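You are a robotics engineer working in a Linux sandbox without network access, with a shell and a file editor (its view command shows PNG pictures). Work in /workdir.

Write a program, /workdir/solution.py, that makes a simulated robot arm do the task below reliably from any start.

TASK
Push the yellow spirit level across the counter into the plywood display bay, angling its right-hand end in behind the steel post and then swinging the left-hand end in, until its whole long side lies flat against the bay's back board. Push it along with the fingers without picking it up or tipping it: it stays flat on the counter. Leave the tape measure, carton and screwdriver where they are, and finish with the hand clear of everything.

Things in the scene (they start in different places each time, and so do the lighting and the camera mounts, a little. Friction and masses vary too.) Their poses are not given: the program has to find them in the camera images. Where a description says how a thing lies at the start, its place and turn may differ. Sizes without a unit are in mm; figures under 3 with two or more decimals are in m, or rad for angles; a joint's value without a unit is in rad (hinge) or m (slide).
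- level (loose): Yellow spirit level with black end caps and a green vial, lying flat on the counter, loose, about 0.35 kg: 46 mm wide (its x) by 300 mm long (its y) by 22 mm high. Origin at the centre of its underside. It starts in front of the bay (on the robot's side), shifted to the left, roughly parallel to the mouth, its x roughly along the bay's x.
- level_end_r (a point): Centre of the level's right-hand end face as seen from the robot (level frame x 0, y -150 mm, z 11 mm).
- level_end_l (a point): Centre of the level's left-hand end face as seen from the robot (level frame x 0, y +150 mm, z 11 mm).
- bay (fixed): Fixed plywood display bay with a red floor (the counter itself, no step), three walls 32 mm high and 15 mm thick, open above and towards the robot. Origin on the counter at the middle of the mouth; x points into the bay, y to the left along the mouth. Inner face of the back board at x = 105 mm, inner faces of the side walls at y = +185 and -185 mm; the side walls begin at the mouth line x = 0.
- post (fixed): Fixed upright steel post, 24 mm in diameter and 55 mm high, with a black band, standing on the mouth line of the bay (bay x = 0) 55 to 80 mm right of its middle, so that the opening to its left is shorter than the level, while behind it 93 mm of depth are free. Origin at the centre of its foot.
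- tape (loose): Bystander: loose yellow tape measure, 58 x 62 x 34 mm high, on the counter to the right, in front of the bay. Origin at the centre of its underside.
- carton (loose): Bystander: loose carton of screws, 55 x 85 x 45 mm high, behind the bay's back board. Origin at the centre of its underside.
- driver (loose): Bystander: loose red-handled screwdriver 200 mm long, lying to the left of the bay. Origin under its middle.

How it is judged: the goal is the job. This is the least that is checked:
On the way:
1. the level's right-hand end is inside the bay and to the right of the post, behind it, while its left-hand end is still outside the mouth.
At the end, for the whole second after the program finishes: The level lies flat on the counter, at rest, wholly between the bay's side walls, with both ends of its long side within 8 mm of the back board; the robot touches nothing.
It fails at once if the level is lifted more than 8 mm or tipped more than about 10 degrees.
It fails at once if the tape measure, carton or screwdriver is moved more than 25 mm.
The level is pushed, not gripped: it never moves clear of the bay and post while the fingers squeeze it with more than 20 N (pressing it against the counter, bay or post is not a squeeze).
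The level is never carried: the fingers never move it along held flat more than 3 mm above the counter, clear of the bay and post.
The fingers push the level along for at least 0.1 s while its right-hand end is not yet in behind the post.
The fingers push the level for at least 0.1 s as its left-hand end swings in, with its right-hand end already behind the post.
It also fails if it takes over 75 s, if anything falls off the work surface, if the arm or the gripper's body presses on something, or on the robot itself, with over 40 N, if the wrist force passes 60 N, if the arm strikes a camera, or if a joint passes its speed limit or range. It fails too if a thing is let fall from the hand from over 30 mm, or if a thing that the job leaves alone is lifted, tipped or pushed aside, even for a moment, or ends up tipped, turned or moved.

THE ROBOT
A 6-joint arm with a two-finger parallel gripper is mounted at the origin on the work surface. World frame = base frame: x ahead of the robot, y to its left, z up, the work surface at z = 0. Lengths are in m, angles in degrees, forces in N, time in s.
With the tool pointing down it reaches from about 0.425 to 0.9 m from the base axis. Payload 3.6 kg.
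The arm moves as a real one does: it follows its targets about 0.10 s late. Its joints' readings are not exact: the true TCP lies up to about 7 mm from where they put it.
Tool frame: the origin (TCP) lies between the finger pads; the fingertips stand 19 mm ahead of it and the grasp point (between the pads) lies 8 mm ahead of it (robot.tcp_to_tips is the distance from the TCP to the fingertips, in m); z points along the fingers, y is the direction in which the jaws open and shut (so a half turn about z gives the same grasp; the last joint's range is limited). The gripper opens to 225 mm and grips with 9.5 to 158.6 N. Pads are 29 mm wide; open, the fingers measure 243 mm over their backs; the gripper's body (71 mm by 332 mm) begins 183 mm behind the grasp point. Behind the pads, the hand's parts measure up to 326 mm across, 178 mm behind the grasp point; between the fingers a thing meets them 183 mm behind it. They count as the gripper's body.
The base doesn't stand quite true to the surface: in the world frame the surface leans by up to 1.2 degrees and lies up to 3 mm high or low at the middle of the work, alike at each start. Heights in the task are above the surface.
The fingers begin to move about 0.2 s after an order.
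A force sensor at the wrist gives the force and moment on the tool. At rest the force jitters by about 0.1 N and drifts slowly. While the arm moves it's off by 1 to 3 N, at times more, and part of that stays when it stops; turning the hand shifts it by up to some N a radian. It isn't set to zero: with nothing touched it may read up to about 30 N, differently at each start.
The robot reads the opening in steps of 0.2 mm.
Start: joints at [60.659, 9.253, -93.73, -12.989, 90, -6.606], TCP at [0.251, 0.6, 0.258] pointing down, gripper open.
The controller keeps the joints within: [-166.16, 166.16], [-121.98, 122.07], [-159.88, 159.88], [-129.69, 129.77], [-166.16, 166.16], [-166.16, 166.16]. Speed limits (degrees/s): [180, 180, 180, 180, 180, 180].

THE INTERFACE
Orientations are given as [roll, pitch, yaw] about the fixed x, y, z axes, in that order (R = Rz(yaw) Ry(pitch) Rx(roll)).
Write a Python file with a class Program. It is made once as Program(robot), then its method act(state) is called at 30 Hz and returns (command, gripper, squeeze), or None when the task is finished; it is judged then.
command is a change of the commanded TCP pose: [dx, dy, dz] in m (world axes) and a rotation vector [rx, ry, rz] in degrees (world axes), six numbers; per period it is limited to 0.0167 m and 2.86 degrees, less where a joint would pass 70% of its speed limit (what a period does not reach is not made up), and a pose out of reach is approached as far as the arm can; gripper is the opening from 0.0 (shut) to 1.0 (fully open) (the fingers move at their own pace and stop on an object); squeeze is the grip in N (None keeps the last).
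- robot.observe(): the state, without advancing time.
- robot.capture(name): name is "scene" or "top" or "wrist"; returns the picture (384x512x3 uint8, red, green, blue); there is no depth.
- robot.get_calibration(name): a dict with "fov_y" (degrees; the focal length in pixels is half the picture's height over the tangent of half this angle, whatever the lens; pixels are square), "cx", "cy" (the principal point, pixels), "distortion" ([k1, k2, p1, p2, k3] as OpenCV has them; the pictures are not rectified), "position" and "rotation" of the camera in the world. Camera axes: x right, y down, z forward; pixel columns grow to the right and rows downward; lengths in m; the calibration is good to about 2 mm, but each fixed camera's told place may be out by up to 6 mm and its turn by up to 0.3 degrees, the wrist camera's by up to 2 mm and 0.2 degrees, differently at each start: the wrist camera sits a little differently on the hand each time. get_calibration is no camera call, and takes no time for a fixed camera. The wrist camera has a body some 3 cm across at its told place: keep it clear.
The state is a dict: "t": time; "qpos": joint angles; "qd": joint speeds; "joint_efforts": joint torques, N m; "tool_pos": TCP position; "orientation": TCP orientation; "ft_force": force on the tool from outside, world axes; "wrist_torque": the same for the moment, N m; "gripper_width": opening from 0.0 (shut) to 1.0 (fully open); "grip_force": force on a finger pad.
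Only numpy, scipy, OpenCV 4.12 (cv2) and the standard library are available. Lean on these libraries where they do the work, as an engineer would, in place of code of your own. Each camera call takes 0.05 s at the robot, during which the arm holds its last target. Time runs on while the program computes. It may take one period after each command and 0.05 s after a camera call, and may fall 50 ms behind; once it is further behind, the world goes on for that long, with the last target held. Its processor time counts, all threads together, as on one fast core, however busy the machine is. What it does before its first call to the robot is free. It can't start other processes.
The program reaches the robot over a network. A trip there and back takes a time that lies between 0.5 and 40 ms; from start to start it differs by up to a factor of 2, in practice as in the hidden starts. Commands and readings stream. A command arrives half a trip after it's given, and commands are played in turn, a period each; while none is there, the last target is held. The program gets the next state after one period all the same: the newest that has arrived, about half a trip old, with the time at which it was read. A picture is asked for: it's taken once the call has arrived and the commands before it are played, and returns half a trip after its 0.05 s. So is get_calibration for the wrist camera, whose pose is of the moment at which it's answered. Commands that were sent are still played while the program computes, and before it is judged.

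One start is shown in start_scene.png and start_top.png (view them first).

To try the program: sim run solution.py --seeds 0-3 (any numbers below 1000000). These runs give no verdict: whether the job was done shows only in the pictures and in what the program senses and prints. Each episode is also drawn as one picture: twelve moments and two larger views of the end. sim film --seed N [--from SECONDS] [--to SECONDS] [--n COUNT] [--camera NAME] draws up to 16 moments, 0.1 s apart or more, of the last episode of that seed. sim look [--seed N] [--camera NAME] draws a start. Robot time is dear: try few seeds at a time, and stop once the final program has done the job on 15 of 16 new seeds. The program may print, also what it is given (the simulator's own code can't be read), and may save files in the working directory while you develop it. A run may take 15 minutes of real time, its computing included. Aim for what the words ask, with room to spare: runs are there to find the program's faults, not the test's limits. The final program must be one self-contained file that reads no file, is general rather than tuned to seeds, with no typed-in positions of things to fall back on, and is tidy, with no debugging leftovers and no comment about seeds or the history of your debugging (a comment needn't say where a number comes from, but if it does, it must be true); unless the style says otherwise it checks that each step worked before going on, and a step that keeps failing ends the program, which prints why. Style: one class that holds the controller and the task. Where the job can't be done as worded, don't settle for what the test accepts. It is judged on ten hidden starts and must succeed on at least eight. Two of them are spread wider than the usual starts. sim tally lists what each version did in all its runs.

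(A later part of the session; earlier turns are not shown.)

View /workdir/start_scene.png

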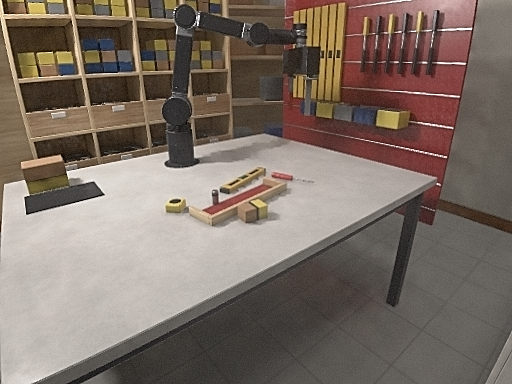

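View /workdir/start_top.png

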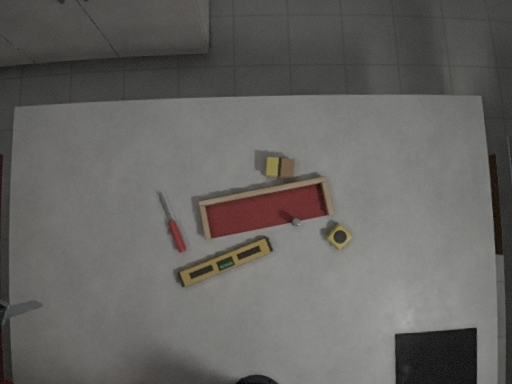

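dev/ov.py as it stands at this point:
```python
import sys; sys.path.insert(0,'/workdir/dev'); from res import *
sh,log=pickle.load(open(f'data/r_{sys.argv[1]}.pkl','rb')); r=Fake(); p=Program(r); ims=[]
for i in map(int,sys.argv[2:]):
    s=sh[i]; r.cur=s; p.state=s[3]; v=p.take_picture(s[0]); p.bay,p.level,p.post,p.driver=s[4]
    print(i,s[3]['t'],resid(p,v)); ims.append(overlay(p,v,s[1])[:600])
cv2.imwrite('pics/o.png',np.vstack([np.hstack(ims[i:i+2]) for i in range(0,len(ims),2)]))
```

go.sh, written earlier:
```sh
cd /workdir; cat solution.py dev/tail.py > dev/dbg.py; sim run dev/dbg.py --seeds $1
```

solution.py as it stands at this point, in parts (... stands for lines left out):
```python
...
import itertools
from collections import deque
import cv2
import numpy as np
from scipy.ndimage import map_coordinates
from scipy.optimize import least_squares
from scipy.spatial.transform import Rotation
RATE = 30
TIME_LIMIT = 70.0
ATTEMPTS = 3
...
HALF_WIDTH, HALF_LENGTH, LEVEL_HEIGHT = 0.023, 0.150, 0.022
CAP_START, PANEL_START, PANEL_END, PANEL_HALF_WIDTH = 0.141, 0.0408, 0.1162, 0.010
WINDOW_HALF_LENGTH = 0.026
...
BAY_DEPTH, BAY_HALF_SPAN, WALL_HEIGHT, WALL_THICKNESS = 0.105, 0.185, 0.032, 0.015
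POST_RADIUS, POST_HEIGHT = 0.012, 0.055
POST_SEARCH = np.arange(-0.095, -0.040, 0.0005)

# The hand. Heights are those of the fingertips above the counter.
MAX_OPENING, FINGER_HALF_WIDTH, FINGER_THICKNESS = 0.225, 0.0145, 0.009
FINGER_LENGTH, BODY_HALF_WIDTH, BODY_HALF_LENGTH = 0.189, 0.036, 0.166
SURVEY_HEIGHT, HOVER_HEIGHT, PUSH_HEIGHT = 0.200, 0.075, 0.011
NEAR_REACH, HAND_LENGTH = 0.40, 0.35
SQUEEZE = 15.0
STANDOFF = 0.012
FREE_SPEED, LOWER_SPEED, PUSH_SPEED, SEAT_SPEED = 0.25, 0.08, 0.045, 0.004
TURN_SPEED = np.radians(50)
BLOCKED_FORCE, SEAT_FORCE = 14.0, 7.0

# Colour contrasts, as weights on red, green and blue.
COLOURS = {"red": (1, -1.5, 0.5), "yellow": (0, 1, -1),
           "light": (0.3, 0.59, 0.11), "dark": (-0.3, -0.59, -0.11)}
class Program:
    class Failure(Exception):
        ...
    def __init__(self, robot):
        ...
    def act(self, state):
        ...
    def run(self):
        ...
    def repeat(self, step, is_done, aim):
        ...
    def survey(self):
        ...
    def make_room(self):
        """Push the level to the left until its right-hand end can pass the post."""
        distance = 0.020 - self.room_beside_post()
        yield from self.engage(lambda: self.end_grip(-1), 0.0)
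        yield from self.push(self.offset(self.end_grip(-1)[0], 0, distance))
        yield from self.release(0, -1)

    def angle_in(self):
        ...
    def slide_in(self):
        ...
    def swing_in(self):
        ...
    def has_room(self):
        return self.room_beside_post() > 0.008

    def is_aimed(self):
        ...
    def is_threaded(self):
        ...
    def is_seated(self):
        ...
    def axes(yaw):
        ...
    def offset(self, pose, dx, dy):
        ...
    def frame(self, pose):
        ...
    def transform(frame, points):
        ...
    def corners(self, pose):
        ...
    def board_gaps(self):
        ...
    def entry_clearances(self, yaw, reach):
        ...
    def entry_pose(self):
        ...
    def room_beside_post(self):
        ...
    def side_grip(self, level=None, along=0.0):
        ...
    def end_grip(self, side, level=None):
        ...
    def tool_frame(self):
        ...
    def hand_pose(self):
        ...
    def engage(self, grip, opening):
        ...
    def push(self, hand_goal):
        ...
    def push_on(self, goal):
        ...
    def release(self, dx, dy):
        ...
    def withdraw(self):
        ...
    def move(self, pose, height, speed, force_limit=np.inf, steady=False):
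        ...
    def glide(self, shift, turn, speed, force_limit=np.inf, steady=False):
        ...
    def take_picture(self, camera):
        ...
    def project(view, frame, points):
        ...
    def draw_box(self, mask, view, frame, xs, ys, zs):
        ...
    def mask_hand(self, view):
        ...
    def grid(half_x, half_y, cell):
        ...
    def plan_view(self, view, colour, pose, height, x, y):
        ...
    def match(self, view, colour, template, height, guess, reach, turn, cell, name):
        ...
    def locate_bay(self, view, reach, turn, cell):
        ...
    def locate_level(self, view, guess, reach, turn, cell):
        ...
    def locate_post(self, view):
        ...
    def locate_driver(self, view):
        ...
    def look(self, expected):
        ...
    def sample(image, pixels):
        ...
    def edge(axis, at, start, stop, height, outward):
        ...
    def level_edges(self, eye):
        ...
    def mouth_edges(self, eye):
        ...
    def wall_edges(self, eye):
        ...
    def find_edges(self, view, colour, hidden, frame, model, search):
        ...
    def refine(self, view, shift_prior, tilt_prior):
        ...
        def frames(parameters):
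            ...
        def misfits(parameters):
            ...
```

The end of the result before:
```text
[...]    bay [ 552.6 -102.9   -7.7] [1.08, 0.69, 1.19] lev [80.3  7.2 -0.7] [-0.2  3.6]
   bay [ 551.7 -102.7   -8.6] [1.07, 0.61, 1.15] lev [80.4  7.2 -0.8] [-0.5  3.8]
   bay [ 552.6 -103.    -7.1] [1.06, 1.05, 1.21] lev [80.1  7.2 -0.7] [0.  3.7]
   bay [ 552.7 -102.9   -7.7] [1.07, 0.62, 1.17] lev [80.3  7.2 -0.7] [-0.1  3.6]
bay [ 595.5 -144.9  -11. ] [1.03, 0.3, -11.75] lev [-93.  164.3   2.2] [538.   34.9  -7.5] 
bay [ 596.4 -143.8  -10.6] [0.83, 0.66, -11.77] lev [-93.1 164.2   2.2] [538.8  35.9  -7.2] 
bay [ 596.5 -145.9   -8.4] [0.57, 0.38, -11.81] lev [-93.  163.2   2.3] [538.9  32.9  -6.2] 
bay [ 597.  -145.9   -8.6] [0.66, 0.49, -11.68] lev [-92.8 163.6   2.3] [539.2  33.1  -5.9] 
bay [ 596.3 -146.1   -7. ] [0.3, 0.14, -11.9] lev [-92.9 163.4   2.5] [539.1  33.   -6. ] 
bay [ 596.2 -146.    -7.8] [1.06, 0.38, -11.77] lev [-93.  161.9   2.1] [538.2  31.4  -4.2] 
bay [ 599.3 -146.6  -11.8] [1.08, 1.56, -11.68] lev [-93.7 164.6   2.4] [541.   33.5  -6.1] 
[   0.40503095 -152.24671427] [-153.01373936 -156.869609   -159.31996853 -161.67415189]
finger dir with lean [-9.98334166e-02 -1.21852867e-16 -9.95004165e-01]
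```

```bash
cd /workdir; python3 - <<'E'
s=open('solution.py').read()
s=s.replace("distance = 0.020 - self.room_beside_post()","distance = POST_ROOM + 0.012 - self.room_beside_post()").replace("self.room_beside_post() > 0.008","self.room_beside_post() > POST_ROOM")
s=s.replace("STANDOFF = 0.012\n","STANDOFF, POST_ROOM = 0.012, 0.008\n")
open('solution.py','w').write(s)
E
(cat solution.py dev/tail.py; echo "POST_ROOM=0.06; NEAR_REACH=0.45") > dev/stress.py; sim run dev/stress.py --seeds 30; sh dev/go.sh 28; sh dev/go.sh 10
```

```text
seed 30: ran (40.81 s, 0.15 s of it while the program computed)
  peaks (forces smoothed over 0.04 s; joint_speed as a share of its limit): {'wrist_N': 12.14, 'joint_speed': 0.26}
  printed:
    3.5 bay [ 552.2 -102.8   -9.5] [1.1 0.5 1.1] lev [-93.4 138.5  -0.2] hand [ -1.3 -72.    0.5] 
    post [  0.  -58.5] drv [  6. 274.] entry [-23.7 153.3  18.3] room 45
    5.6 bay [ 553.4 -101.8   -7.8] [1.1 0.5 1.2] lev [-93.5 138.5  -0.2] hand [  -0.5 -172.1    0. ] clr [-129.4   70.3  176.8] gaps [174.9 176.2]
    8.5 bay [ 553.4 -101.9   -7.6] [1.1 0.6 1.1] lev [-92.6 168.6  -0.1] hand [  -1.2 -162.3   -0.1] clr [-128.2   69.6  175.4] gaps [174.3 175. ]
    10.3 bay [ 553.5 -102.4   -7.7] [1.1 0.6 1.1] lev [-92.5 169.4  -0.1] hand [  -2.7 -173.7   -0.1] clr [-128.1   69.5  175.3] gaps [174.2 174.9]
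    12.1 bay [ 552.2 -104.2   -8.6] [1.1 0.5 1. ] lev [-92.8 168.5   0. ] hand [-47.8   1.5   0. ] clr [-127.8   69.8  174.8] gaps [174.9 174.8]
    15.8 bay [ 551.9 -104.6   -8.6] [1.1 0.6 1.2] lev [-37.  178.3  18.2] hand [-35.9   1.1  -0. ] clr [ 3.7 14.3 14.9] gaps [166.9  73.4]
    16.6 bay [ 551.6 -104.7   -8.7] [1.1 0.5 1.2] lev [-30.5 178.6  18.1] hand [-36.4   0.7  -0. ] clr [9.8 7.9 8.5] gaps [160.3  66.9]
    18.4 bay [ 552.3 -104.6   -8.7] [1.1 0.5 1.2] lev [-30.8 178.4  18.1] hand [-50.1   0.7   0. ] clr [9.5 8.3 8.8] gaps [160.6  67.2]
    20.2 bay [ 551.2 -102.8   -8.1] [1.1 0.5 1.2] lev [-30.1 174.7  18.1] hand [  2.4 171.8  -0. ] clr [9.  8.8 9.3] gaps [160.   66.5]
    26.6 bay [ 551.9 -104.3   -8.7] [1.1 0.6 1.1] lev [27.3  1.5 18.5] hand [ -0.4 159.2  -0.2] clr [9.9 9.2 7.9] gaps [103.4   8.4]
    28.4 bay [ 552.2 -104.4   -8.3] [1.1 0.5 1.1] lev [27.5  1.8 18.5] hand [ -1.2 173.   -0.2] clr [10.2  8.9  7.5] gaps [103.2   8.1]
    29.6 bay [ 551.8 -103.1   -9.2] [1.1 0.5 1.2] lev [27.4  2.2 18.3] hand [-47.9  47.2   0.1] clr [10.1  8.5  7.9] gaps [102.9   8.7]
    33.4 bay [ 552.5 -103.    -7.7] [1.1 0.7 1.2] lev [72.6 10.   1.5] hand [-36.   49.5  -0. ] clr [ 39.4 -91.1   5.3] gaps [13.3  5.5]
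       move [14.8  0.7  1.2] ok False fmax 12.5
    38.3 bay [ 552.7 -103.    -7.9] [1.1 0.6 1.2] lev [82.2  9.9 -0. ] hand [-50.7  48.5   1.4] clr [  47.2 -105.2   -0.2] gaps [-0.2 -0.2]
    Done: the ends are -0.2 and -0.2 mm from the back board.
    saved 66295 qmin3 -144
seed 30 drawn, picture: /workdir/pics/film_7_30.png
1 run
seed 28: ran (32.03 s, 0.17 s of it while the program computed)
  peaks (forces smoothed over 0.04 s; joint_speed as a share of its limit): {'wrist_N': 12.83, 'joint_speed': 0.21}
  printed:
    3.2 bay [658.4  10.4  -7.2] [  0.5   0.8 -11.7] lev [-76.6 144.5   1.5] hand [ -6.  -67.7  -1.7] 
    post [  0.  -70.5] drv [-30. 268.] entry [-30.2 153.1  19.3] room 59
    4.6 bay [658.3  10.6  -6.9] [  0.5   0.8 -11.7] lev [-76.7 144.2   1.5] hand [-47.2  -0.9  -0.1] clr [-106.    54.8  150.9] gaps [162.7 154.7]
    8.0 bay [658.   10.8  -6.1] [  0.6   0.8 -11.7] lev [-32.5 150.1  19.3] hand [-37.9   2.1  -0. ] clr [ 7.1 19.2 13.8] gaps [165.3  66.3]
    8.8 bay [658.   10.9  -6.1] [  0.6   0.8 -11.6] lev [-29.3 151.1  19.2] hand [-38.    1.6  -0. ] clr [10.4 15.8 10.4] gaps [162.   63.1]
    10.6 bay [658.4  10.8  -6.1] [  0.6   0.8 -11.6] lev [-29.5 151.   19.2] hand [-51.4   1.4  -0. ] clr [10.1 16.  10.8] gaps [162.1  63.4]
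    12.4 bay [657.7  10.6  -5.7] [  0.5   0.8 -11.7] lev [-29.4 149.2  19.2] hand [  2.3 173.6   0. ] clr [ 9.5 16.6 11.4] gaps [162.1  63.4]
    18.3 bay [658.1  11.1  -6.3] [  0.5   0.8 -11.7] lev [23.5  0.  19.2] hand [ -1.5 158.7   0. ] clr [10.3 15.6 10.5] gaps [109.1  10.5]
    20.1 bay [657.9  10.9  -6.4] [  0.5   0.8 -11.7] lev [23.4 -0.2 19.1] hand [ -0.3 171.7   0.1] clr [10.1 15.6 10.8] gaps [109.1  10.7]
    21.3 bay [658.2  11.8  -6.9] [  0.6   0.8 -11.7] lev [23.7  0.6 19.3] hand [-49.9  48.7  -0.2] clr [10.9 15.7  9.7] gaps [109.3   9.9]
    25.2 bay [658.7  11.8  -5.8] [  0.6   1.1 -11.7] lev [74.8  9.8  1.5] hand [-38.1  48.9   0. ] clr [ 41.8 -93.2   3.1] gaps [11.1  3.4]
       move [14.6 -2.5  0.8] ok False fmax 12.7
    29.6 bay [658.9  11.7  -6. ] [  0.6   0.9 -11.7] lev [81.9  9.7 -0. ] hand [-52.7  49.5   1.6] clr [  46.8 -105.     0.2] gaps [0.1 0.2]
    Done: the ends are 0.1 and 0.2 mm from the back board.
    saved 95956 qmin3 -125
seed 28 drawn, picture: /workdir/pics/film_8_28.png
1 run
seed 10: ran (33.62 s, 0.16 s of it while the program computed)
  peaks (forces smoothed over 0.04 s; joint_speed as a share of its limit): {'wrist_N': 12.1, 'joint_speed': 0.27}
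  printed:
    3.8 bay [ 561.5 -202.7  -12.1] [ 1.1  0.4 -8.9] lev [-78.5 139.7  12.2] hand [-10.9 -73.6 -12.2] 
    post [  0.  -75.5] drv [  6. 272.] entry [-27.2 155.8  18.3] room 62
    5.2 bay [ 561.6 -203.4  -11.2] [ 1.1  0.4 -8.9] lev [-78.6 139.5  12.2] hand [-48.   -0.7  -0.3] clr [-66.3  63.5  99.1] gaps [193.  129.4]
    8.7 bay [ 561.1 -204.1  -10.7] [ 1.1  0.4 -9. ] lev [-31.5 152.1  18.3] hand [-35.7   2.7  -0. ] clr [ 6.7 17.2 17.1] gaps [161.8  67.5]
    9.5 bay [ 560.9 -204.3  -10.6] [ 1.1  0.4 -8.9] lev [-26.3 154.   18.5] hand [-35.7   2.7   0. ] clr [12.7 11.8 10.6] gaps [157.  62.]
    11.3 bay [ 561.4 -204.2  -10.8] [ 1.1  0.4 -8.9] lev [-26.4 153.9  18.4] hand [-49.2   3.1   0. ] clr [12.5 11.8 10.8] gaps [157.   62.1]
    13.2 bay [ 560.7 -202.6  -10.5] [ 1.1  0.4 -8.9] lev [-25.9 150.1  18.5] hand [  2.4 172.3   0. ] clr [11.9 12.6 11.5] gaps [156.5  61.6]
    19.0 bay [ 561.2 -204.2  -10.5] [ 1.1  0.4 -8.9] lev [23.8  2.3 18.6] hand [ -0.4 158.1  -0.1] clr [12.3 12.7 10.8] gaps [107.3  11.6]
    20.8 bay [ 561.3 -204.2  -10.6] [ 1.1  0.4 -8.9] lev [23.7  2.2 18.7] hand [ -0.9 171.4  -0.2] clr [12.4 13.1 10.7] gaps [107.6  11.4]
    22.0 bay [ 561.1 -203.1  -11.7] [ 1.1  0.4 -8.9] lev [23.7  3.2 18.7] hand [-47.8  47.   -0.1] clr [12.8 12.9 10.2] gaps [107.6  11.3]
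    25.9 bay [ 562.2 -202.9   -9.8] [ 1.1  0.9 -9. ] lev [71.9 10.7  1.5] hand [-35.8  49.8  -0. ] clr [ 39.2 -90.3   5.8] gaps [14.   6.1]
       move [15.3 -1.7  1.4] ok False fmax 11.9
    31.2 bay [ 562.1 -203.   -10. ] [ 1.1  0.7 -9. ] lev [82.5 11.1 -0. ] hand [-50.1  48.5   1.4] clr [  47.5 -105.5   -0.5] gaps [-0.5 -0.5]
    Done: the ends are -0.5 and -0.5 mm from the back board.
    saved 24982 qmin3 -146
seed 10 drawn, picture: /workdir/pics/film_9_10.png
1 run
```

View /workdir/pics/film_8_28.png

```bash
cd /workdir; python3 dev/ov.py 95956 1 4 7 10 | head -0; python3 dev/ov.py 95956 1 4 7 10 >/dev/null; cat solution.py
```

View /workdir/pics/o.png

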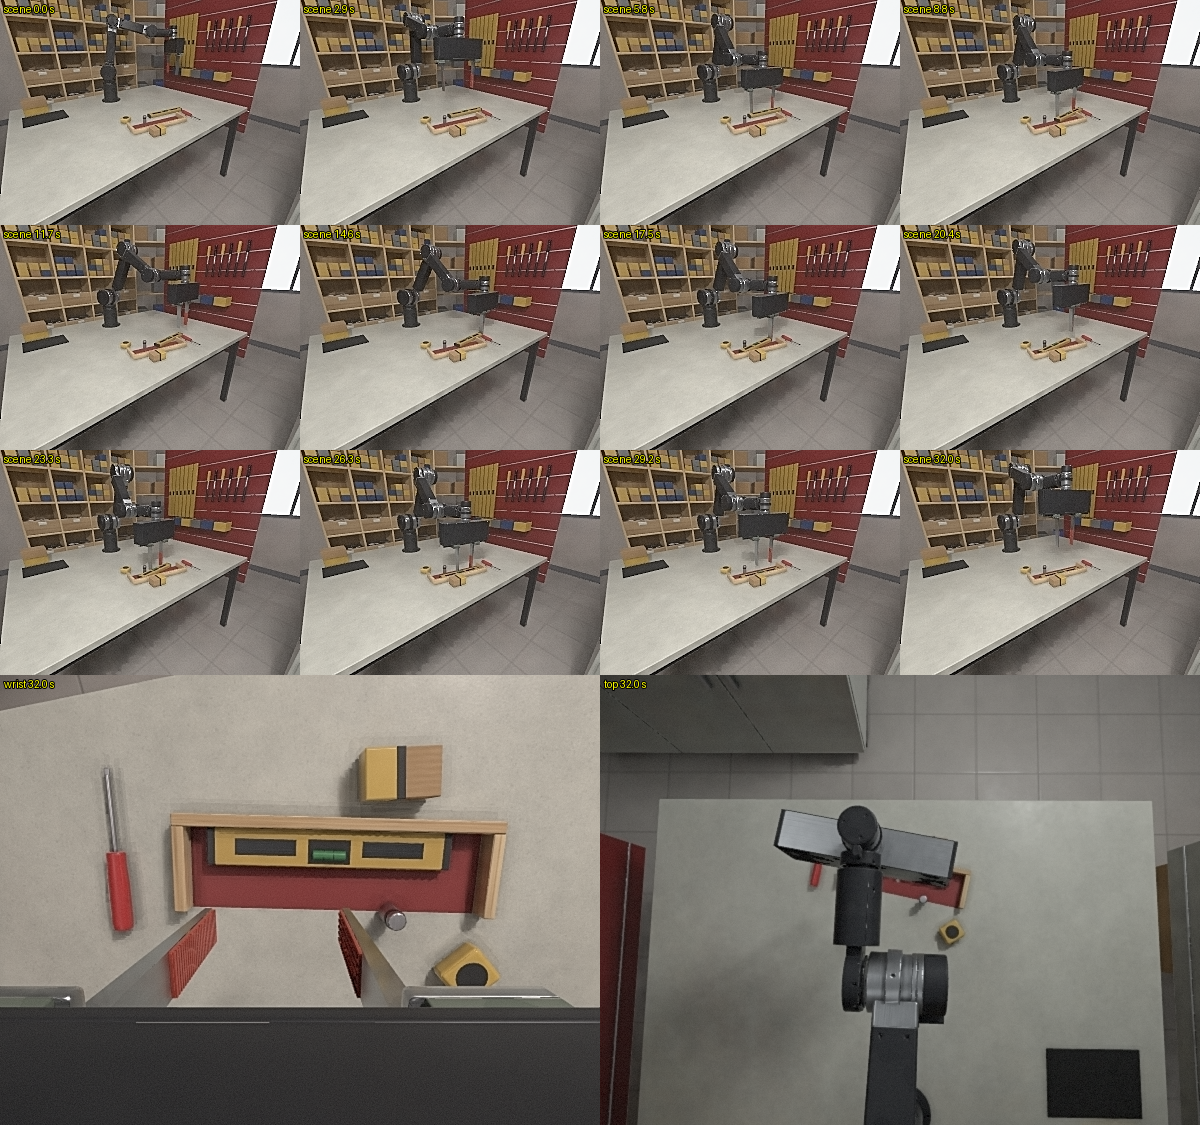

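```text
"""Push a spirit level in behind a post and flat against the back board of a display bay.

The top camera finds the bay and the level roughly. From then on the wrist camera measures both,
by fitting their edges, before and after every push. The pushes are:
  angle  two spread fingers turn the right-hand end into the opening left of the post,
  slide  the shut fingers push on the left-hand end until the right-hand end is behind the post,
  swing  two spread fingers bring the left-hand end in and seat the level by feel.

Lengths are in m and angles in rad. A planar pose is (x, y, yaw) in the bay's frame.
"""
import itertools
from collections import deque

import cv2
import numpy as np
from scipy.ndimage import map_coordinates
from scipy.optimize import least_squares
from scipy.spatial.transform import Rotation

RATE = 30
TIME_LIMIT = 70.0
ATTEMPTS = 3

# The level, and the dark markings on its top face.
HALF_WIDTH, HALF_LENGTH, LEVEL_HEIGHT = 0.023, 0.150, 0.022
CAP_START, PANEL_START, PANEL_END, PANEL_HALF_WIDTH = 0.141, 0.0408, 0.1162, 0.010
WINDOW_HALF_LENGTH = 0.026

# The bay and the post.
BAY_DEPTH, BAY_HALF_SPAN, WALL_HEIGHT, WALL_THICKNESS = 0.105, 0.185, 0.032, 0.015
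POST_RADIUS, POST_HEIGHT = 0.012, 0.055
POST_SEARCH = np.arange(-0.095, -0.040, 0.0005)

# The hand. Heights are those of the fingertips above the counter.
MAX_OPENING, FINGER_HALF_WIDTH, FINGER_THICKNESS = 0.225, 0.0145, 0.009
FINGER_LENGTH, BODY_HALF_WIDTH, BODY_HALF_LENGTH = 0.189, 0.036, 0.166
SURVEY_HEIGHT, HOVER_HEIGHT, PUSH_HEIGHT = 0.200, 0.075, 0.011
NEAR_REACH, HAND_LENGTH = 0.40, 0.35
SQUEEZE = 15.0
STANDOFF, POST_ROOM = 0.012, 0.008
FREE_SPEED, LOWER_SPEED, PUSH_SPEED, SEAT_SPEED = 0.25, 0.08, 0.045, 0.004
TURN_SPEED = np.radians(50)
BLOCKED_FORCE, SEAT_FORCE = 14.0, 7.0

# Colour contrasts, as weights on red, green and blue.
COLOURS = {"red": (1, -1.5, 0.5), "yellow": (0, 1, -1),
           "light": (0.3, 0.59, 0.11), "dark": (-0.3, -0.59, -0.11)}


class Program:
    class Failure(Exception):
        """A step cannot be done; the message says why."""

    def __init__(self, robot):
        self.robot = robot
        self.state = None
        self.forces = deque(maxlen=5)
        self.opening = MAX_OPENING
        self.bay = None      # 4x4 frame of the bay in the world, as last seen
        self.anchor = None   # the same frame as seen in the survey, with the whole bay in view
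        self.level = None    # planar pose
        self.post = None     # (x, y) in the bay's frame
        self.driver = None   # (x, y) points of the screwdriver's handle in the bay's frame
        self.steps = self.run()

    def act(self, state):
        self.state = state
        self.forces.append(state["ft_force"])
        command = next(self.steps, None)
        return None if command is None else (command, self.opening / MAX_OPENING, SQUEEZE)

    # ---------------------------------------------------------------- the task

    def run(self):
        try:
            yield from self.survey()
            yield from self.repeat(self.make_room, self.has_room, "move the level clear of the post")
            yield from self.repeat(self.angle_in, self.is_aimed, "angle the level into the opening")
            yield from self.repeat(self.slide_in, self.is_threaded, "slide the level behind the post")
            yield from self.repeat(self.swing_in, self.is_seated, "seat the level on the back board")
            print("Done: the ends are %.1f and %.1f mm from the back board."
                  % tuple(1000 * self.board_gaps()))
        except self.Failure as failure:
            print(f"Stopped: {failure}.")
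        yield from self.withdraw()

    def repeat(self, step, is_done, aim):
        """Run a step until the camera confirms that it worked."""
        for attempt in itertools.count():
            if is_done():
                return
            if attempt == ATTEMPTS:
                raise self.Failure(f"could not {aim} in {ATTEMPTS} attempts")
            if self.state["t"] > TIME_LIMIT - 10:
                raise self.Failure(f"no time left to {aim}")
            yield from step()

    def survey(self):
        """Find the bay, the level, the post and the screwdriver."""
        top = self.take_picture("top")
        self.bay = self.frame((*top["eye"][:2], 0))
        self.locate_bay(top, reach=0.36, turn=45, cell=0.004)
        self.locate_level(top, (-0.10, 0.10, 0), reach=0.20, turn=45, cell=0.004)
        yield from self.move((self.level[0], self.level[1] / 2, 0), SURVEY_HEIGHT, FREE_SPEED)
        view = self.take_picture("wrist")
        self.locate_bay(view, reach=0.03, turn=3, cell=0.002)
        self.locate_level(view, self.level, reach=0.03, turn=6, cell=0.002)
        self.refine(view, shift_prior=0.02, tilt_prior=0.02)
        self.anchor = self.bay
        self.locate_post(view)
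        self.locate_driver(view)

    def make_room(self):
        """Push the level to the left until its right-hand end can pass the post."""
        distance = POST_ROOM + 0.012 - self.room_beside_post()
        yield from self.engage(lambda: self.end_grip(-1), 0.0)
        yield from self.push(self.offset(self.end_grip(-1)[0], 0, distance))
        yield from self.release(0, -1)

    def angle_in(self):
        """Turn the level about its left-hand end onto the line that leads behind the post."""
        spread = 0.190
        yield from self.engage(self.side_grip, spread)
        goal = self.entry_pose()
        yield from self.push(self.side_grip(self.offset(goal, -0.004, 0))[0])
        yield from self.push_on(goal)
        yield from self.release(-1, 0)

    def slide_in(self):
        """Push on the left-hand end until the level is opposite the middle of the bay."""
        yield from self.engage(lambda: self.end_grip(1), 0.0)
        goal = self.offset(self.level, 0, -self.level[1] / np.cos(self.level[2]))
        yield from self.push(self.end_grip(1, goal)[0])
        yield from self.release(0, 1)

    def swing_in(self):
        """Turn the level about its right-hand end and press it lightly against the back board."""
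        spread = 0.100
        beside_post = self.post[1] + POST_RADIUS + 0.035 - self.level[1]
        along = max(beside_post, 0.0) + spread / 2
        yield from self.engage(lambda: self.side_grip(along=along), spread)
        right_end = self.offset(self.level, 0, -HALF_LENGTH)
        # The hand stays slightly turned, so that only the finger at the level's middle presses
        # and the level squares itself against the board.
        seated = np.array([BAY_DEPTH - HALF_WIDTH, right_end[1] + HALF_LENGTH, np.radians(1.5)])
        touch = self.side_grip(seated, along)[0]
        yield from self.push(self.offset(touch, -0.007, 0))
        yield from self.move(self.offset(touch, 0.007, 0), PUSH_HEIGHT, SEAT_SPEED, SEAT_FORCE, steady=True)
        yield from self.release(-1, 0)

    def has_room(self):
        return self.room_beside_post() > POST_ROOM

    def is_aimed(self):
        """The level points into the bay and would slide past the far side of the post."""
        normal = self.axes(self.level[2])[0]
        past_post = self.entry_clearances(self.level[2], self.level[:2] @ normal)[0]
        return past_post > 0.002 and self.level[2] > np.radians(10)

    def is_threaded(self):
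        """The right-hand end is behind the post and the left-hand end can swing past the wall."""
        right_end = self.offset(self.level, 0, -HALF_LENGTH)
        behind = right_end[0] > POST_RADIUS and right_end[1] < self.post[1] - POST_RADIUS
        return behind and right_end[1] + 2 * HALF_LENGTH < BAY_HALF_SPAN - 0.012

    def is_seated(self):
        inside = np.abs(self.corners(self.level)[:, 1]).max() < BAY_HALF_SPAN
        return inside and self.board_gaps().max() < 0.003

    # ---------------------------------------------------------------- geometry

    @staticmethod
    def axes(yaw):
        """The x and y axes of a planar pose, as rows."""
        return np.array([[np.cos(yaw), np.sin(yaw)], [-np.sin(yaw), np.cos(yaw)]])

    def offset(self, pose, dx, dy):
        """A planar pose moved along its own axes."""
        return np.append(pose[:2] + np.array([dx, dy]) @ self.axes(pose[2]), pose[2])

    def frame(self, pose):
        """The 4x4 frame of a planar pose."""
        frame = np.eye(4)
        frame[:2, :2], frame[:2, 3] = self.axes(pose[2]).T, pose[:2]
        return frame

    @staticmethod
    def transform(frame, points):
        return points @ frame[:3, :3].T + frame[:3, 3]

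    def corners(self, pose):
        """The level's corners: far left, far right, near left, near right."""
        return np.array([self.offset(pose, x * HALF_WIDTH, y * HALF_LENGTH)[:2]
                         for x in (1, -1) for y in (1, -1)])

    def board_gaps(self):
        return BAY_DEPTH - self.corners(self.level)[:2, 0]

    def entry_clearances(self, yaw, reach):
        """Room at the post, the left wall and the back board for a level that slides to the
        middle of the bay along the line of points p with p . (cos yaw, sin yaw) = reach."""
        cos, sin = np.cos(yaw), np.sin(yaw)
        post = reach - HALF_WIDTH - self.post[1] * sin - POST_RADIUS
        wall = BAY_HALF_SPAN * sin - reach - HALF_WIDTH
        board = BAY_DEPTH - reach / cos - HALF_LENGTH * sin - HALF_WIDTH * cos
        return post, wall, board

    def entry_pose(self):
        """The pose to slide in from: the line with most room that pushing forward can reach."""
        yaw, reach = np.meshgrid(np.radians(np.arange(14, 24, 0.25)), np.arange(0, 0.05, 0.0005))
        normal = np.dstack([np.cos(yaw), np.sin(yaw)])
        clearances = list(self.entry_clearances(yaw, reach))
        if len(self.driver):
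            clearances.append((normal @ self.driver.T).min(axis=2) - reach - HALF_WIDTH - 0.005)
        left_end = self.offset(self.level, 0, HALF_LENGTH)[:2]
        advance = reach - normal @ left_end
        best = np.argmax(np.min(clearances, axis=0) + 0.5 * np.minimum(advance, 0))
        left_end = np.append(left_end, yaw.flat[best])
        return self.offset(left_end, advance.flat[best], -HALF_LENGTH)

    def room_beside_post(self):
        """How far left of the post the right-hand end crosses the mouth when angled in."""
        path = np.linspace(self.level, self.entry_pose(), 30)
        corners = np.array([self.corners(pose)[1::2] for pose in path]).reshape(-1, 2)
        passing = corners[np.abs(corners[:, 0]) < 2 * POST_RADIUS]
        return passing[:, 1].min(initial=np.inf) - self.post[1] - POST_RADIUS

    def side_grip(self, level=None, along=0.0):
        """Hand poses touching the level's near side, and standing off from it."""
        level = self.level if level is None else level
        touch = self.offset(level, -HALF_WIDTH - FINGER_HALF_WIDTH, along)
        return touch, self.offset(touch, -STANDOFF, 0)

    def end_grip(self, side, level=None):
        """Poses of the shut hand touching the left (1) or right (-1) end, and standing off."""
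        level = self.level if level is None else level
        touch = self.offset(level, 0, side * (HALF_LENGTH + FINGER_THICKNESS))
        return touch, self.offset(touch, 0, side * STANDOFF)

    # ---------------------------------------------------------------- motion

    def tool_frame(self):
        frame = np.eye(4)
        frame[:3, :3] = Rotation.from_euler("xyz", self.state["orientation"], degrees=True).as_matrix()
        frame[:3, 3] = self.state["tool_pos"]
        return frame

    def hand_pose(self):
        tool = np.linalg.inv(self.bay) @ self.tool_frame()
        return np.array([tool[0, 3], tool[1, 3], np.arctan2(tool[1, 0], tool[0, 0])])

    def engage(self, grip, opening):
        """Hover over the start of a push, measure again and lower the fingers beside the level."""
        self.opening = opening
        yield from self.move(grip()[1], HOVER_HEIGHT, FREE_SPEED)
        for _ in range(3 * RATE):
            if abs(self.state["gripper_width"] * MAX_OPENING - opening) < 0.002:
                break
            yield np.zeros(6)
        else:
            raise self.Failure("the fingers did not reach their opening")
        self.look(self.level)
        if not (yield from self.move(grip()[1], PUSH_HEIGHT, LOWER_SPEED, BLOCKED_FORCE)):
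            raise self.Failure("the fingers met something on the way down")
        if np.linalg.norm(self.hand_pose()[:2] - grip()[1][:2]) > 0.005:
            raise self.Failure("the level is out of the arm's reach")

    def push(self, hand_goal):
        """Push to a hand pose, or until blocked, and measure where the level went."""
        hold = np.linalg.inv(self.frame(self.hand_pose())) @ self.frame(self.level)
        yield from self.move(hand_goal, PUSH_HEIGHT, PUSH_SPEED, BLOCKED_FORCE)
        self.look(self.offset(self.hand_pose(), *hold[:2, 3]))

    def push_on(self, goal):
        """With both fingers on the level's near side, push on by what is seen to be missing."""
        missing = (goal - self.level)[:2] @ self.axes(goal[2])[0]
        if missing > 0.001:
            yield from self.push(self.offset(self.hand_pose(), min(missing, 0.008), 0))

    def release(self, dx, dy):
        """Back away from the level along the hand's own axes, rise and measure."""
        clear = self.offset(self.hand_pose(), STANDOFF * dx, STANDOFF * dy)
        yield from self.move(clear, PUSH_HEIGHT, PUSH_SPEED)
        yield from self.move(clear, HOVER_HEIGHT, FREE_SPEED)
        self.look(self.level)

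    def withdraw(self):
        rise = SURVEY_HEIGHT - self.state["tool_pos"][2]
        if rise > 0:
            yield from self.glide(np.array([0, 0, rise]), np.zeros(3), FREE_SPEED)

    def move(self, pose, height, speed, force_limit=np.inf, steady=False):
        """Move the hand, upright on the counter, to a planar pose. False if a force stopped it."""
        goal = self.bay @ self.frame(pose) @ np.diag([1, -1, -1, 1])
        goal[:3, 3] += self.bay[:3, 2] * (height + self.robot.tcp_to_tips)
        # Close to the base the hand leans outwards, which keeps the elbow off its stop.
        lean = np.clip((NEAR_REACH - np.linalg.norm(goal[:2, 3])) / HAND_LENGTH, 0, 0.15)
        goal[:3, :3] = goal[:3, :3] @ Rotation.from_euler("y", -lean).as_matrix()
        tool = self.tool_frame()
        turn = Rotation.from_matrix(goal[:3, :3] @ tool[:3, :3].T).as_rotvec()
        return (yield from self.glide(goal[:3, 3] - tool[:3, 3], turn, speed, force_limit, steady))

    def glide(self, shift, turn, speed, force_limit=np.inf, steady=False):
        """Play a straight move from rest to rest. On passing the force limit, take back the
        commands that the lagging arm has yet to follow, and return False."""
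        duration = max(np.linalg.norm(shift) / speed, np.linalg.norm(turn) / TURN_SPEED)
        progress = np.linspace(0, 1, int(RATE * (duration + 0.3)) + 1)
        if not steady:
            progress = (1 - np.cos(np.pi * progress)) / 2
        commands = np.outer(np.diff(progress), np.append(shift, np.degrees(turn)))
        commands = np.vstack([commands, np.zeros((9, 6))])
        rest_force = np.mean(self.forces, axis=0)
        for sent, command in enumerate(commands, 1):
            yield command
            if np.linalg.norm(self.state["ft_force"] - rest_force) > force_limit:
                yield from [-commands[max(sent - 6, 0):sent].sum(axis=0) / 2] * 2
                yield from np.zeros((9, 6))
                return False
        return True

    # ---------------------------------------------------------------- vision

    def take_picture(self, camera):
        """An undistorted picture's colour contrasts, with its projection from the world."""
        picture = self.robot.capture(camera)
        calibration = self.robot.get_calibration(camera)
        focal = picture.shape[0] / 2 / np.tan(np.radians(calibration["fov_y"]) / 2)
        lens = np.array([[focal, 0, calibration["cx"]], [0, focal, calibration["cy"]], [0, 0, 1]])
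        picture = cv2.undistort(picture.astype(np.float32), lens, np.array(calibration["distortion"]))
        picture = cv2.GaussianBlur(picture, (0, 0), 0.6)
        rotation = Rotation.from_euler("xyz", calibration["rotation"], degrees=True).as_matrix()
        eye = np.array(calibration["position"])
        view = {colour: picture @ np.float32(weights) for colour, weights in COLOURS.items()}
        view.update(eye=eye, projection=lens @ rotation.T @ np.column_stack([np.eye(3), -eye]),
                    hidden=np.zeros(picture.shape[:2], np.uint8))
        if camera == "wrist":
            self.mask_hand(view)
        return view

    @staticmethod
    def project(view, frame, points):
        matrix = view["projection"] @ frame
        pixels = points @ matrix[:, :3].T + matrix[:, 3]
        return pixels[:, :2] / pixels[:, 2:]

    def draw_box(self, mask, view, frame, xs, ys, zs):
        """Fill a box's outline in a mask, with a margin of a few pixels."""
        pixels = self.project(view, frame, np.array(list(itertools.product(xs, ys, zs))))
        outline = cv2.convexHull(np.round(pixels).astype(np.int32))
        cv2.fillConvexPoly(mask, outline, 1)
        cv2.polylines(mask, [outline], True, 1, thickness=7)

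    def mask_hand(self, view):
        tool, tip = self.tool_frame(), self.robot.tcp_to_tips
        root = tip - FINGER_LENGTH
        pad = self.state["gripper_width"] * MAX_OPENING / 2
        for side in (1, -1):
            self.draw_box(view["hidden"], view, tool, (-FINGER_HALF_WIDTH, FINGER_HALF_WIDTH),
                          (side * pad, side * (pad + FINGER_THICKNESS + 0.002)), (root, tip))
        self.draw_box(view["hidden"], view, tool, (-BODY_HALF_WIDTH, BODY_HALF_WIDTH),
                      (-BODY_HALF_LENGTH, BODY_HALF_LENGTH), (root - 0.02, root))
        for colour in COLOURS:
            view[colour][view["hidden"] > 0] = 0

    @staticmethod
    def grid(half_x, half_y, cell):
        """Coordinates of a centred grid whose columns run along x and rows along y."""
        columns, rows = round(half_x / cell), round(half_y / cell)
        return np.meshgrid(np.arange(-columns, columns + 1) * cell, np.arange(-rows, rows + 1) * cell)

    def plan_view(self, view, colour, pose, height, x, y):
        """A colour contrast resampled on a grid in a level plane about a planar pose."""
        cell = x[0, 1] - x[0, 0]
        to_plane = np.array([[cell, 0, x[0, 0]], [0, cell, y[0, 0]], [0, 0, height], [0, 0, 1]])
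        homography = view["projection"] @ self.bay @ self.frame(pose) @ to_plane
        return cv2.warpPerspective(view[colour], homography, x.shape[::-1],
                                   flags=cv2.INTER_LINEAR | cv2.WARP_INVERSE_MAP)

    def match(self, view, colour, template, height, guess, reach, turn, cell, name):
        """The planar pose, within reach (m) and turn (degrees) of a guess, that fits a template."""
        x, y = self.grid(template.shape[1] // 2 * cell + reach, template.shape[0] // 2 * cell + reach, cell)
        template = template.astype(np.float32)
        best_score, best_pose = -1, None
        for angle in np.radians(np.arange(-turn, turn + 1, 1.5)):
            pose = np.add(guess, (0, 0, angle))
            plan = self.plan_view(view, colour, pose, height, x, y)
            scores = cv2.matchTemplate(plan, template, cv2.TM_CCOEFF)
            _, score, _, (column, row) = cv2.minMaxLoc(scores)
            if score > best_score:
                patch = plan[row:row + template.shape[0], column:column + template.shape[1]]
                centre = row + template.shape[0] // 2, column + template.shape[1] // 2
                best_score, best_pose = score, self.offset(pose, x[centre], y[centre])
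                likeness = np.corrcoef(patch.ravel(), template.ravel())[0, 1]
        if not likeness > 0.4:
            raise self.Failure(f"cannot find the {name} in the picture")
        return best_pose

    def locate_bay(self, view, reach, turn, cell):
        x, y = self.grid(BAY_DEPTH / 2 + 0.03, BAY_HALF_SPAN + 0.03, cell)
        floor = (np.abs(x) < BAY_DEPTH / 2) & (np.abs(y) < BAY_HALF_SPAN)
        centre = self.match(view, "red", floor, 0, (BAY_DEPTH / 2, 0, 0), reach, turn, cell, "bay")
        self.bay = self.bay @ self.frame(self.offset(centre, -BAY_DEPTH / 2, 0))

    def locate_level(self, view, guess, reach, turn, cell):
        x, y = np.abs(self.grid(HALF_WIDTH + 0.01, HALF_LENGTH + 0.01, cell))
        panel = (x < PANEL_HALF_WIDTH) & (y > PANEL_START) & (y < PANEL_END)
        window = (x < PANEL_HALF_WIDTH) & (y < WINDOW_HALF_LENGTH)
        paint = (x < HALF_WIDTH) & (y < CAP_START) & ~panel & ~window
        self.level = self.match(view, "yellow", paint, LEVEL_HEIGHT, guess, reach, turn, cell, "level")

    def locate_post(self, view):
        """Search the mouth line for the rim of the post's top against the red floor."""
        angles = np.radians(np.arange(-70, 71, 10))
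        rim = np.column_stack([np.cos(angles), np.sin(angles), np.zeros_like(angles)])
        scores = []
        for y in POST_SEARCH:
            outside, inside = (self.sample(view["red"], self.project(
                view, self.bay, (POST_RADIUS + step) * rim + (0, y, POST_HEIGHT))) for step in (0.002, -0.002))
            scores.append(np.mean(outside - inside) / max(outside.max(), 1))
        if max(scores) < 0.15:
            raise self.Failure("cannot find the post in the picture")
        self.post = np.array([0, POST_SEARCH[np.argmax(scores)]])

    def locate_driver(self, view):
        """Outline whatever is as red as the bay's floor, left of the bay."""
        x, y = self.grid(0.12, 0.08, 0.002)
        centre = np.array([0, BAY_HALF_SPAN + WALL_THICKNESS + 0.09, 0])
        floor = np.median(self.plan_view(view, "red", (BAY_DEPTH / 2, 0, 0), 0, x / 4, y))
        red, yellow = (self.plan_view(view, colour, centre, 0.012, x, y) for colour in ("red", "yellow"))
        handle = ((red > floor / 2) & (yellow < red / 3)).astype(np.uint8)
        handle = cv2.morphologyEx(handle, cv2.MORPH_OPEN, np.ones((3, 3)))
        outline = cv2.morphologyEx(handle, cv2.MORPH_GRADIENT, np.ones((3, 3))) & handle > 0
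        self.driver = np.column_stack([x[outline], y[outline]]) + centre[:2]

    def look(self, expected):
        """Measure the level near where it is expected, and touch up the bay's frame."""
        for attempt in range(1, ATTEMPTS + 1):
            view = self.take_picture("wrist")
            self.bay = self.anchor
            try:
                self.locate_level(view, expected, reach=0.03 * attempt, turn=9 * attempt, cell=0.002)
                return self.refine(view, shift_prior=0.001, tilt_prior=0.001)
            except self.Failure:
                if attempt == ATTEMPTS:
                    raise

    @staticmethod
    def sample(image, pixels):
        return map_coordinates(image, [pixels[..., 1], pixels[..., 0]], order=1, cval=np.nan)

    @staticmethod
    def edge(axis, at, start, stop, height, outward):
        """Rows of (point, normal) along a straight edge that crosses an axis (0 or 1) at `at`.
        The normal points along that axis, away from the coloured side."""
        rows = np.zeros((round(60 * abs(stop - start) ** 0.5), 6))
        rows[:, axis], rows[:, 1 - axis] = at, np.linspace(start, stop, len(rows))
        rows[:, 2], rows[:, 3 + axis] = height, outward
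        return rows

    def level_edges(self, eye):
        """Edges of the yellow paint on the top face, for an eye in the level's frame."""
        edges = []
        for side in (1, -1):
            edges.append(self.edge(1, side * CAP_START, -0.018, 0.018, LEVEL_HEIGHT, side))
            edges.append(self.edge(1, side * PANEL_END, -0.007, 0.007, LEVEL_HEIGHT, -side))
            edges.append(self.edge(1, side * PANEL_START, -0.007, 0.007, LEVEL_HEIGHT, side))
            for half in (1, -1):
                edges.append(self.edge(0, side * PANEL_HALF_WIDTH, half * (PANEL_START + 0.004),
                                       half * (PANEL_END - 0.004), LEVEL_HEIGHT, -side))
        return np.vstack(edges)

    def mouth_edges(self, eye):
        """The front edge of the red floor."""
        return self.edge(0, 0, -BAY_HALF_SPAN + 0.012, BAY_HALF_SPAN - 0.012, 0, -1)

    def wall_edges(self, eye):
        """The walls' outer top edges, where they stand out against the counter."""
        span, depth = BAY_HALF_SPAN + WALL_THICKNESS, BAY_DEPTH + WALL_THICKNESS
        edges = [self.edge(1, side * span, 0.008, depth - 0.008, WALL_HEIGHT, side)
                 for side in (1, -1) if side * eye[1] < span]
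        if eye[0] < depth + 0.01:
            edges.append(self.edge(0, depth, -BAY_HALF_SPAN, BAY_HALF_SPAN, WALL_HEIGHT, 1))
        return np.vstack(edges)

    def find_edges(self, view, colour, hidden, frame, model, search):
        """Where the colour falls most steeply across a model's edges, within `search` pixels.
        Returns the model points that were found, their pixels and their normals in the picture."""
        points, normals = np.hsplit(model(self.transform(np.linalg.inv(frame), view["eye"])), 2)
        pixels = self.project(view, frame, points)
        across = self.project(view, frame, points + 0.001 * normals) - pixels
        along = self.project(view, frame, points + 0.001 * np.cross((0, 0, 1), normals)) - pixels
        normals = along[:, ::-1] * (1, -1) / np.linalg.norm(along, axis=1, keepdims=True)
        normals *= np.sign(np.sum(normals * across, axis=1, keepdims=True))
        steps = np.arange(-search - 1, search + 2)
        lines = pixels[:, None] + steps[:, None] * normals[:, None]
        visible = self.sample(hidden.astype(np.float32), lines).max(axis=1) == 0
        points, pixels, normals = points[visible], pixels[visible], normals[visible]
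        fall = -np.gradient(self.sample(view[colour], lines[visible]), axis=1)
        peak = fall[:, 1:-1].argmax(axis=1) + 1
        before, top, after = (fall[np.arange(len(peak)), peak + i] for i in (-1, 0, 1))
        found = (top > 1.2) & (top > before) & (top >= after)
        shift = steps[peak] + (after - before) / np.maximum(2 * (2 * top - before - after), 1e-6)
        return points[found], (pixels + shift[:, None] * normals)[found], normals[found]

    def refine(self, view, shift_prior, tilt_prior):
        """Fit the bay's frame and the level's pose in it to the edges in a wrist picture.
        The priors say how far the bay's frame may be off."""
        start = self.bay
        prior = np.array([shift_prior] * 3 + [tilt_prior] * 2 + [3 * tilt_prior])

        def frames(parameters):
            change = np.eye(4)
            change[:3, 3], change[:3, :3] = parameters[:3], cv2.Rodrigues(parameters[3:6])[0]
            bay = start @ change
            return bay @ self.frame(parameters[6:]), bay, bay

        def misfits(parameters):
            return [np.sum((self.project(view, frame, points) - pixels) * normals, axis=1)
                    for frame, (points, pixels, normals) in zip(frames(parameters), found)]

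        parameters = np.append(np.zeros(6), self.level)
        # Colour tells the edges apart but is blurred; brightness then places them sharply.
        for paint, floor, search in (("yellow", "red", 6), ("light", "dark", 3), ("light", "dark", 2)):
            level, bay, _ = frames(parameters)
            covered = view["hidden"].copy()
            self.draw_box(covered, view, level, (-HALF_WIDTH, HALF_WIDTH),
                          (-HALF_LENGTH, HALF_LENGTH), (0, LEVEL_HEIGHT))
            found = (self.find_edges(view, paint, view["hidden"], level, self.level_edges, search),
                     self.find_edges(view, floor, covered, bay, self.mouth_edges, search),
                     self.find_edges(view, "yellow", covered, bay, self.wall_edges, search))
            parameters = least_squares(lambda p: np.concatenate([*misfits(p), 0.5 * p[:6] / prior]),
                                       parameters, loss="soft_l1", f_scale=0.4, x_scale=0.001,
                                       ftol=1e-4, max_nfev=20).x
        if np.sum(np.abs(misfits(parameters)[0]) < 1) < 30:
            raise self.Failure("the level's edges do not fit the picture")
        self.bay, self.level = frames(parameters)[1], parameters[6:]
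Exception ignored on flushing sys.stdout:
BrokenPipeError: [Errno 32] Broken pipe
```

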